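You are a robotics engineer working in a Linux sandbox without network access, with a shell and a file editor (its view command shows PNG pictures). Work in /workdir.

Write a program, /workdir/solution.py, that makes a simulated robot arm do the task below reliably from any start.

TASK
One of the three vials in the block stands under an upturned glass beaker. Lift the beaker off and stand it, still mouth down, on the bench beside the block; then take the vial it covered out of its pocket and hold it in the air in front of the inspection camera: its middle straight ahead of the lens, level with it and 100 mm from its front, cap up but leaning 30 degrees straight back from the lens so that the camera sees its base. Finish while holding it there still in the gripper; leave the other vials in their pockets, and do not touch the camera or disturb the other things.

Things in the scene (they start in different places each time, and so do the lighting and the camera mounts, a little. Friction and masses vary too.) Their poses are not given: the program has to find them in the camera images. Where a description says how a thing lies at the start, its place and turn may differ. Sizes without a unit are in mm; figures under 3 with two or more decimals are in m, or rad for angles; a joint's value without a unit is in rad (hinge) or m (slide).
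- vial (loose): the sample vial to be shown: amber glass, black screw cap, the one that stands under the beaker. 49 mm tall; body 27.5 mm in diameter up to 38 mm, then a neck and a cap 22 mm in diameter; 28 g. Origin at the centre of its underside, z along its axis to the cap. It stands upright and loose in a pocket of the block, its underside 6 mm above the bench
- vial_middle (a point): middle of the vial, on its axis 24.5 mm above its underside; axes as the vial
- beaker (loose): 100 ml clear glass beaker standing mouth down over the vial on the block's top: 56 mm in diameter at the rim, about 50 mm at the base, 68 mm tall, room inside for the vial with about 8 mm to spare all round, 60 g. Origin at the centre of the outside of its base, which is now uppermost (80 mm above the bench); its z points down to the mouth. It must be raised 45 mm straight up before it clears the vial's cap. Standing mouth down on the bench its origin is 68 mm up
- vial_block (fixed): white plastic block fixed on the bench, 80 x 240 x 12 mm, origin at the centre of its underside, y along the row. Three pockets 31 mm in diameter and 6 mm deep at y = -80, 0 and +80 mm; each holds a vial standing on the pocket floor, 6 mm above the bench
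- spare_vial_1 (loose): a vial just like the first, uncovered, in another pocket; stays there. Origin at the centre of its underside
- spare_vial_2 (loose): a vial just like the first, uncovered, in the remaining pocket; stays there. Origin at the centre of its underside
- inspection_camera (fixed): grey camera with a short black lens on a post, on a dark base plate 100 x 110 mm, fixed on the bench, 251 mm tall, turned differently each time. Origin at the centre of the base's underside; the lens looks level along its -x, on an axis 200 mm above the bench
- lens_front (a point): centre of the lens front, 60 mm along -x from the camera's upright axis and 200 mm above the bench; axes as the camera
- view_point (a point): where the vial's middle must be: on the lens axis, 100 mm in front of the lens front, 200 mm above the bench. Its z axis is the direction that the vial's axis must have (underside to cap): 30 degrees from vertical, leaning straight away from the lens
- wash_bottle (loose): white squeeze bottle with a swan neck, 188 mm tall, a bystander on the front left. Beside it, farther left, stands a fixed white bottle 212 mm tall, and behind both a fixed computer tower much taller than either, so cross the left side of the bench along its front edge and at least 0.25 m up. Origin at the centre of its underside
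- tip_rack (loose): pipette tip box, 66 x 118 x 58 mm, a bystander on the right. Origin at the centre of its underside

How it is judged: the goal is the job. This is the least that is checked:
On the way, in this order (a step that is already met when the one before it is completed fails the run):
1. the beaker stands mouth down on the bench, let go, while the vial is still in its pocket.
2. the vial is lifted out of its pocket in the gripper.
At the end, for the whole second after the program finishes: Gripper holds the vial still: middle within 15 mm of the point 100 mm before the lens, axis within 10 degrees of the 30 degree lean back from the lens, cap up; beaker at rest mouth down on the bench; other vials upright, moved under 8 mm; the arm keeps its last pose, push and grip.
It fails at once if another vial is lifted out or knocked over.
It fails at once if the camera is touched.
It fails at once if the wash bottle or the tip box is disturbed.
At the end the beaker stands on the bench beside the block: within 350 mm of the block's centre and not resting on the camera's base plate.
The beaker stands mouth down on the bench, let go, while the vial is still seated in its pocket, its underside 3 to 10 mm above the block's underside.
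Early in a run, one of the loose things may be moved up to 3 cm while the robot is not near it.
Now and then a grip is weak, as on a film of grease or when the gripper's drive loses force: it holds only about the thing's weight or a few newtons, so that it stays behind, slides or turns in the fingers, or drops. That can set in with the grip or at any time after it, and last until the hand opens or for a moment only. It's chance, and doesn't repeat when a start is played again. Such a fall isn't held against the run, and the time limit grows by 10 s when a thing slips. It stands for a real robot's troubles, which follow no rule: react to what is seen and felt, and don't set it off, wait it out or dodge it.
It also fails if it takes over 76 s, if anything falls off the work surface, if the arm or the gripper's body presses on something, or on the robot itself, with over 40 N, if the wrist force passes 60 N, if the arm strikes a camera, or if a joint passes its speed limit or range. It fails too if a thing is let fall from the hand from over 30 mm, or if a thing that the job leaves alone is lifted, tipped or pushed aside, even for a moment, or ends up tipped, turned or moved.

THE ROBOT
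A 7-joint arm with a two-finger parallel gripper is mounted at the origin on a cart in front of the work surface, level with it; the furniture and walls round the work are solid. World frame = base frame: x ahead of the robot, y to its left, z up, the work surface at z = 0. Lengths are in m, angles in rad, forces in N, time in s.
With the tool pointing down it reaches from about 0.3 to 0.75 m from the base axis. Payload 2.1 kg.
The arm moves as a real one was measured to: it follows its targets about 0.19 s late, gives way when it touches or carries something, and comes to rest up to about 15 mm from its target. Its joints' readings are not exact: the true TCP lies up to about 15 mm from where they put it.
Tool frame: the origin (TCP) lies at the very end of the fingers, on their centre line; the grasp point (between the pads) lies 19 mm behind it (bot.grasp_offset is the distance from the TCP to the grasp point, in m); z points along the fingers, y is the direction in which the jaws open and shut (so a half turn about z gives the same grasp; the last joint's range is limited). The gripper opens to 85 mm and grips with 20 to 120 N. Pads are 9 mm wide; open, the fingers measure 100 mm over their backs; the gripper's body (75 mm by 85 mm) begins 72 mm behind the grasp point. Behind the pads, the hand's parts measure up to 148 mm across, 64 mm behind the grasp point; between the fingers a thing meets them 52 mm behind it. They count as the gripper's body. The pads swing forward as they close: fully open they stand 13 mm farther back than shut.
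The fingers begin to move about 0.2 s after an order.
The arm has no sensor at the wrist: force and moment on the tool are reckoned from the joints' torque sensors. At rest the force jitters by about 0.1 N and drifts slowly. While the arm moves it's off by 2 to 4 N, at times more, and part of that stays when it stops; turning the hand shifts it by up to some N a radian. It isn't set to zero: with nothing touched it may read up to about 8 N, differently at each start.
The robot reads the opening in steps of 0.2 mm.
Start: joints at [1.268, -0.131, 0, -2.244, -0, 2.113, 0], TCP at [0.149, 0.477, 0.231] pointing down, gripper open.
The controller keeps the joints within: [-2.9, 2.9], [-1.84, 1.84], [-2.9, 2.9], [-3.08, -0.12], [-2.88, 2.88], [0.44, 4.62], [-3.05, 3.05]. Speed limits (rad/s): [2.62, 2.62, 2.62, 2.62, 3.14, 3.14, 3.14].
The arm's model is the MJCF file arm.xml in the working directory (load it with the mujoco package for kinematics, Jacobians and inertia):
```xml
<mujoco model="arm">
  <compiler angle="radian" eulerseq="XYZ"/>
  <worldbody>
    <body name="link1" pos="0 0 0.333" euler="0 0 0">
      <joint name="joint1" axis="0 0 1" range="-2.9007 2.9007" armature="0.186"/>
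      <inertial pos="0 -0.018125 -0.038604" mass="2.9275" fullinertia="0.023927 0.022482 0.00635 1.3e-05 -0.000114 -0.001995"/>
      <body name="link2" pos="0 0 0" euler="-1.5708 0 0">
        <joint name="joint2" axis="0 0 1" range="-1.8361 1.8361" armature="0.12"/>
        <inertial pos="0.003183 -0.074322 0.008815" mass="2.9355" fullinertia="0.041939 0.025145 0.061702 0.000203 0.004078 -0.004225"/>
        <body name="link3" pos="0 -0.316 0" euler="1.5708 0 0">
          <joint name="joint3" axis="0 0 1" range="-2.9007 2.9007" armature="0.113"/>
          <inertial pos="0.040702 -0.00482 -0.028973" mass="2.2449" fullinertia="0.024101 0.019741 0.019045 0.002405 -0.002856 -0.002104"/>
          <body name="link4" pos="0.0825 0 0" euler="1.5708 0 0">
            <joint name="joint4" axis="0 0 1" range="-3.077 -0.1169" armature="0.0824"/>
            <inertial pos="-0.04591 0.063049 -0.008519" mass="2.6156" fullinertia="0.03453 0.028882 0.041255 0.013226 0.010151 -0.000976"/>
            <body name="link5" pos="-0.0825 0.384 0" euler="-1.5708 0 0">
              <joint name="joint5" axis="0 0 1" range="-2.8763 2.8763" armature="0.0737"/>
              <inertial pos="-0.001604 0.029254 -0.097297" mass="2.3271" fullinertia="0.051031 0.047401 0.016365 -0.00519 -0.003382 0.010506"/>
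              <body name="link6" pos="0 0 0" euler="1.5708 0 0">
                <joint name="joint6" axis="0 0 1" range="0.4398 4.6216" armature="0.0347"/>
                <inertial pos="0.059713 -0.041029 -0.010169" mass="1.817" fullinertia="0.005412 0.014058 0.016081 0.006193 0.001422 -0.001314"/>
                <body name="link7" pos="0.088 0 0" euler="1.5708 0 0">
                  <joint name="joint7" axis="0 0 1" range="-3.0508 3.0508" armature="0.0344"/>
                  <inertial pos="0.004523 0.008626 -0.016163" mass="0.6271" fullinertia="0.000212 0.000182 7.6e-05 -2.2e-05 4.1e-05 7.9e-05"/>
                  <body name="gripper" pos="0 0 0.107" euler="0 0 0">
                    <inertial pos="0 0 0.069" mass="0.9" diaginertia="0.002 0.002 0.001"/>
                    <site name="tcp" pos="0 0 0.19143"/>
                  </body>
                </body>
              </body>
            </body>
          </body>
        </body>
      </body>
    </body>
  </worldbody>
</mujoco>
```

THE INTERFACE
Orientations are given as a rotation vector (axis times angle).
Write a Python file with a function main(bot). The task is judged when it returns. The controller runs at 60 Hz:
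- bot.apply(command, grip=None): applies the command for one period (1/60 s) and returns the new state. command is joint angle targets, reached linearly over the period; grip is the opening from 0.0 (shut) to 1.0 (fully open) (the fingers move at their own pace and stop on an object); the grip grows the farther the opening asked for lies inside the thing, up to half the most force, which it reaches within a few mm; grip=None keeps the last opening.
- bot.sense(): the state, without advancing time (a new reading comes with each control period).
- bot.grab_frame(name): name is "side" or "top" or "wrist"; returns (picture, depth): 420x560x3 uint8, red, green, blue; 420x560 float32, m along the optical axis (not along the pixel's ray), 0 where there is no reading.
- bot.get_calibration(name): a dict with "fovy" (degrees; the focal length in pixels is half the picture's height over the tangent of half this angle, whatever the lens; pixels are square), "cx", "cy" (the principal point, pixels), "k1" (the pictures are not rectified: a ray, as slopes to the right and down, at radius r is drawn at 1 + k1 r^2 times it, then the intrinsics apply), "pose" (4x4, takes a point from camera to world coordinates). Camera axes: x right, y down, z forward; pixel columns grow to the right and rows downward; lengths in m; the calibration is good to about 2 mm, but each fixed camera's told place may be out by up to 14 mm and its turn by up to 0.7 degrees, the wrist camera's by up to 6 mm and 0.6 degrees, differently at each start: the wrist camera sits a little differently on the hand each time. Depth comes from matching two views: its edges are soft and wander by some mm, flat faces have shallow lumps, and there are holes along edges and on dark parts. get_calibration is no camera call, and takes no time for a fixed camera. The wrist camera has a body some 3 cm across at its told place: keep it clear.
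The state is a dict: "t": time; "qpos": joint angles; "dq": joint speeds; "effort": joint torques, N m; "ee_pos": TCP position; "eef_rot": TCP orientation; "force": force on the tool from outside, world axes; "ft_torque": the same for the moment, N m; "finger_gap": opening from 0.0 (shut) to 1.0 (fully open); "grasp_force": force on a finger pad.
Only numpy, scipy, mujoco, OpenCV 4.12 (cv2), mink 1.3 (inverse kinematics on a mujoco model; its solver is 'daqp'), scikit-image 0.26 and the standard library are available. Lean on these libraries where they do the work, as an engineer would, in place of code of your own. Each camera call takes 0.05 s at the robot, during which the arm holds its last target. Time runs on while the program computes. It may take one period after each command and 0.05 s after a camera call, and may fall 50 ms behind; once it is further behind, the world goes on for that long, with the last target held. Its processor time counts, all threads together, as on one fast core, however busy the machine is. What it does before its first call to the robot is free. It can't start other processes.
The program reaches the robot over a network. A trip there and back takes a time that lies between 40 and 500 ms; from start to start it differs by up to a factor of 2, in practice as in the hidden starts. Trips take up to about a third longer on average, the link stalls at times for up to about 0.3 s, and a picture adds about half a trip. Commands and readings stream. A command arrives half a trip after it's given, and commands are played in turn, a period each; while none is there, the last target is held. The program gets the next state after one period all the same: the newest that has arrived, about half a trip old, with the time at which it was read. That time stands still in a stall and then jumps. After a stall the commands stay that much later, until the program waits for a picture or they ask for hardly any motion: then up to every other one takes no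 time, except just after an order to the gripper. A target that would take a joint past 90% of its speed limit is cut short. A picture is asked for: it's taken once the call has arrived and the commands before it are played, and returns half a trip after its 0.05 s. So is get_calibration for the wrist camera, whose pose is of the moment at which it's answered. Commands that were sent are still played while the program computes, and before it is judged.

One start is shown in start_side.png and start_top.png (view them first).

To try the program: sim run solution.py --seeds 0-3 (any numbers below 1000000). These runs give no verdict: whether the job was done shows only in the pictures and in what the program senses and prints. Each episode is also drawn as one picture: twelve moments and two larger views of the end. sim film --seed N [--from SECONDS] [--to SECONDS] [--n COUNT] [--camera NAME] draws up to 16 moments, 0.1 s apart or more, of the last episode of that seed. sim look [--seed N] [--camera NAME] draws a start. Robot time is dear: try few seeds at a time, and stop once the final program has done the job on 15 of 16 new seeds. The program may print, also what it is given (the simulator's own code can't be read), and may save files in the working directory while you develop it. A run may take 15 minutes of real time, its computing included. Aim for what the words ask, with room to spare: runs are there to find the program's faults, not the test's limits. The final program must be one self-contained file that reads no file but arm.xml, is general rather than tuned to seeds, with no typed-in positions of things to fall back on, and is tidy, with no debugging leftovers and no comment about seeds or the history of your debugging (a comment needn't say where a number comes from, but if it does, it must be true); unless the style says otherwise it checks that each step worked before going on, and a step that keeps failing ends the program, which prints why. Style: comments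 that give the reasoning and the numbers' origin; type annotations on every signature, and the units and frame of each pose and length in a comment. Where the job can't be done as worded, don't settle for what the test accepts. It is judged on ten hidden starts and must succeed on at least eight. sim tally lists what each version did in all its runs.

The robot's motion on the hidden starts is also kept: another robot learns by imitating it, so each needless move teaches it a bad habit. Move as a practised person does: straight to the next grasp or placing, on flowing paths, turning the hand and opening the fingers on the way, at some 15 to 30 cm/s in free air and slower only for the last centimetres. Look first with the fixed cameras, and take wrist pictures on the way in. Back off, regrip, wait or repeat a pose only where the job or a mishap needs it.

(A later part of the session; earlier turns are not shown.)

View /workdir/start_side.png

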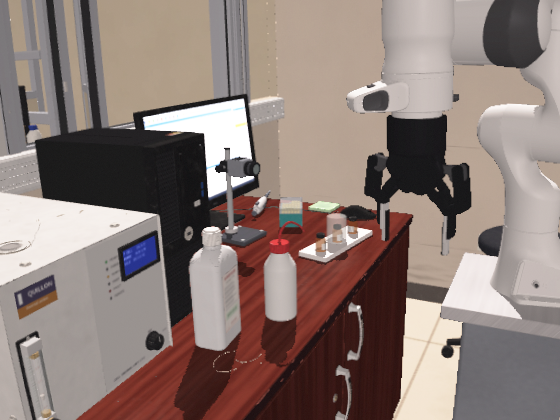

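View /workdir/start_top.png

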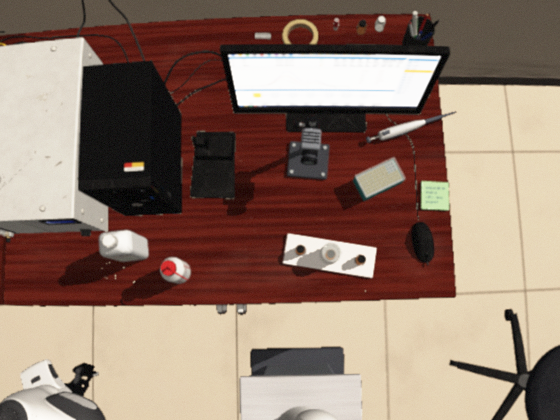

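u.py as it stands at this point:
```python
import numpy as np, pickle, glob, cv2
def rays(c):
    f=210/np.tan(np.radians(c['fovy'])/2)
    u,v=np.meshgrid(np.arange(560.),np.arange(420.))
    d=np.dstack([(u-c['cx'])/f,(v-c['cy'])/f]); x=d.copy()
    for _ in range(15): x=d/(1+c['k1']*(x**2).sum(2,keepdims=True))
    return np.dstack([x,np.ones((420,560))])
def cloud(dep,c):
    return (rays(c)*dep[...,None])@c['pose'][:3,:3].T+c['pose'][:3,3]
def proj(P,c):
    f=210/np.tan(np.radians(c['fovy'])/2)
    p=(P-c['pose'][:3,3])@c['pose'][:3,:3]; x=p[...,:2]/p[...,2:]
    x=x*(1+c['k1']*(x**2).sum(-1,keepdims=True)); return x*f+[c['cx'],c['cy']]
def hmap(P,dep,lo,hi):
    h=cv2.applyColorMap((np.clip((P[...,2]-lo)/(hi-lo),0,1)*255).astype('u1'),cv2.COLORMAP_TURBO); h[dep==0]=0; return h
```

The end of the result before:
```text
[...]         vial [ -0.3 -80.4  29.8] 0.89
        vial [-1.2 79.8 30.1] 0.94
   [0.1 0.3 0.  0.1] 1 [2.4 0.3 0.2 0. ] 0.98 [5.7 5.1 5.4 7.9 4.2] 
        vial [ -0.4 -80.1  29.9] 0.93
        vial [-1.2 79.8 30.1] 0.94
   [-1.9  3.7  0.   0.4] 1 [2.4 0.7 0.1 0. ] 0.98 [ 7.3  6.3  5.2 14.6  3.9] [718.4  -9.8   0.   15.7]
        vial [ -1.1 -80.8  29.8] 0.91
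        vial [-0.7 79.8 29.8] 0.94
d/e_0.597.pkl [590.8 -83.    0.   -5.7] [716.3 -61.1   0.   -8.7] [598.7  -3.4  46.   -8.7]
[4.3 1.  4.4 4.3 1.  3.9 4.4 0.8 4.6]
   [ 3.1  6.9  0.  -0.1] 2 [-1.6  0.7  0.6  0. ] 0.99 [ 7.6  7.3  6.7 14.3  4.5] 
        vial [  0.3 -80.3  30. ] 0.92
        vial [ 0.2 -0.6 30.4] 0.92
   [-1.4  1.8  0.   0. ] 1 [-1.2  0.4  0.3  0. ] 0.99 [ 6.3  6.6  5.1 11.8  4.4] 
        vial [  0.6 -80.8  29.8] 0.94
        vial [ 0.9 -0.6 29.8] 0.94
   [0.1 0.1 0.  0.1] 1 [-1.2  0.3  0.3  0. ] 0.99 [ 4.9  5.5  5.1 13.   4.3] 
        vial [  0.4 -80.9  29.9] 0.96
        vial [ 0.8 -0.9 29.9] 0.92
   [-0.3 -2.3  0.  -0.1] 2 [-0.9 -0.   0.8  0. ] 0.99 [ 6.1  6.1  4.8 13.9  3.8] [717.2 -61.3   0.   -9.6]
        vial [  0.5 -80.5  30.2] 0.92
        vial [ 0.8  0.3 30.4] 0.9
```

```bash
cd /workdir; cat > t2.py <<'E'
from u import *
from scipy.spatial.transform import Rotation as R
np.set_printoptions(suppress=True,linewidth=220,precision=1)
for k,f in enumerate(sorted(glob.glob('d/g_*'))):
    o=pickle.load(open(f,'rb')); im,dep,c=o['wrist']; s=o['s']; Rt=R.from_rotvec(s['eef_rot']).as_matrix()
    P=(cloud(dep,c)-s['ee_pos'])@Rt; m=(dep>0)&(P[...,2]<.005)&(P[...,0]<.02);m[:240]=0
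    if k==0: print(P[266:286,362:386:2,0]*1000*m[266:286,362:386:2])
    inner=cv2.erode(m.astype('u1'),np.ones((5,5)))>0
    out=[]
    for sd in(-1,1):
        fm=m&(abs(sd*P[...,1]-.046)<.016);r0=np.sort(np.nonzero(fm)[0])[8]
        rr=np.arange(420)[:,None]
        t=inner&fm&(rr<r0+9);out+=[*np.median(P[t],0)*1000,np.percentile(P[inner&fm&(rr<r0+40)][:,0],15)*1000]
    print(np.array(out),np.array([np.percentile(P[m&(abs(P[...,2]-z)<.005)][:,0],12)*1000 for z in np.arange(-.11,-.04,.01)]))
E
python t2.py
```

```text
[[ 0.   0.   0.   0.  -0.   0.   0.   0.   0.   0.   0.   0. ]
 [-0.   0.   0.   0.   0.   0.   0.   0.   0.   0.   0.   0. ]
 [-0.   0.   0.   0.   0.   0.   0.   0.   0.   0.   0.   0. ]
 [-0.   0.   0.   0.   0.   0.   0.   0.   0.   0.   0.   0. ]
 [-0.   0.   0.   0.   0.   0.   0.   0.   0.   0.   0.   0. ]
 [-0.   0.   0.   0.   0.   0.   0.   0.   0.   0.  -0.   0. ]
 [ 0.   0.   0.   0.   0.   0.   0.   0.  -0.   0.   0.   0. ]
 [ 0.   0.   0.   0.   0.   0.   0.   0.   0.   0.   0.   0. ]
 [ 0.   0.   0.   0.   0.   0.   0.   0.   0.   0.   0.   0. ]
 [-0.   0.   0.   0.   0.   0.   0.   0.   0.   0.   0.   0. ]
 [-0.  -0.  -0.  -0.   0.   0.   0.   0.   0.   0.   0.   0. ]
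 [-0.  -0.  -0.  -0.   0.   0.   0.   0.   0.   0.   0.   0. ]
 [-0.  -0.  -0.  -0.  -0.   0.   0.   0.   0.   0.   0.   0. ]
 [-1.3  2.4  1.  -0.  -0.   0.   0.   0.   0.   0.   0.   0. ]
 [-4.2 -4.1 -4.4  7.9 -0.   0.   0.   0.   0.   0.   0.   0. ]
 [-4.  -4.5 -5.   0.3 -0.  -0.   0.   0.   0.   0.   0.   0. ]
 [-4.3 -4.6 -4.9 -3.7 -0.  -0.   0.   0.   0.   0.   0.   0. ]
 [-4.  -4.2 -4.8 -3.7 -0.  -0.   0.   0.   0.   0.   0.   0. ]
 [-4.6 -4.6 -4.3 -0.  -0.  -0.   0.   0.   0.   0.   0.   0. ]
 [-4.  -5.1 -4.9 -4.4  0.2 -0.  -0.   0.   0.   0.   0.   0. ]]
[ -0.3 -45.7 -21.   -4.7  -0.1  42.6 -19.9  -4.8] [-15.2 -13.2  -9.   -8.6  -8.2  -4.6  -4.8  -4.8]
[ -1.8 -46.3 -23.   -6.1  -1.6  44.8 -23.8  -5.7] [-15.1 -14.4  -9.8 -10.2  -7.7  -6.   -5.8  -5.9]
[ -5.  -45.8 -24.5  -9.1  -5.   46.9 -24.5  -9.2] [-18.2 -17.7 -13.1 -13.4 -10.6  -9.1  -9.   -9.1]
[ -2.7 -40.6 -23.1  -7.   -2.2  49.6 -23.3  -6.3] [-16.2 -15.3 -10.8 -10.9  -9.7  -6.7  -6.7  -6.7]
[ -9.1 -46.6 -21.4 -13.3  -9.4  44.8 -20.9 -13.5] [-23.8 -21.8 -21.1 -17.1 -17.3 -13.5 -13.3 -13.5]
[ -5.3 -45.1 -17.  -10.1  -4.8  44.6 -17.3  -9.4] [-20.9 -18.4 -18.1 -13.5 -13.9 -10.2  -9.5  -9.6]
```

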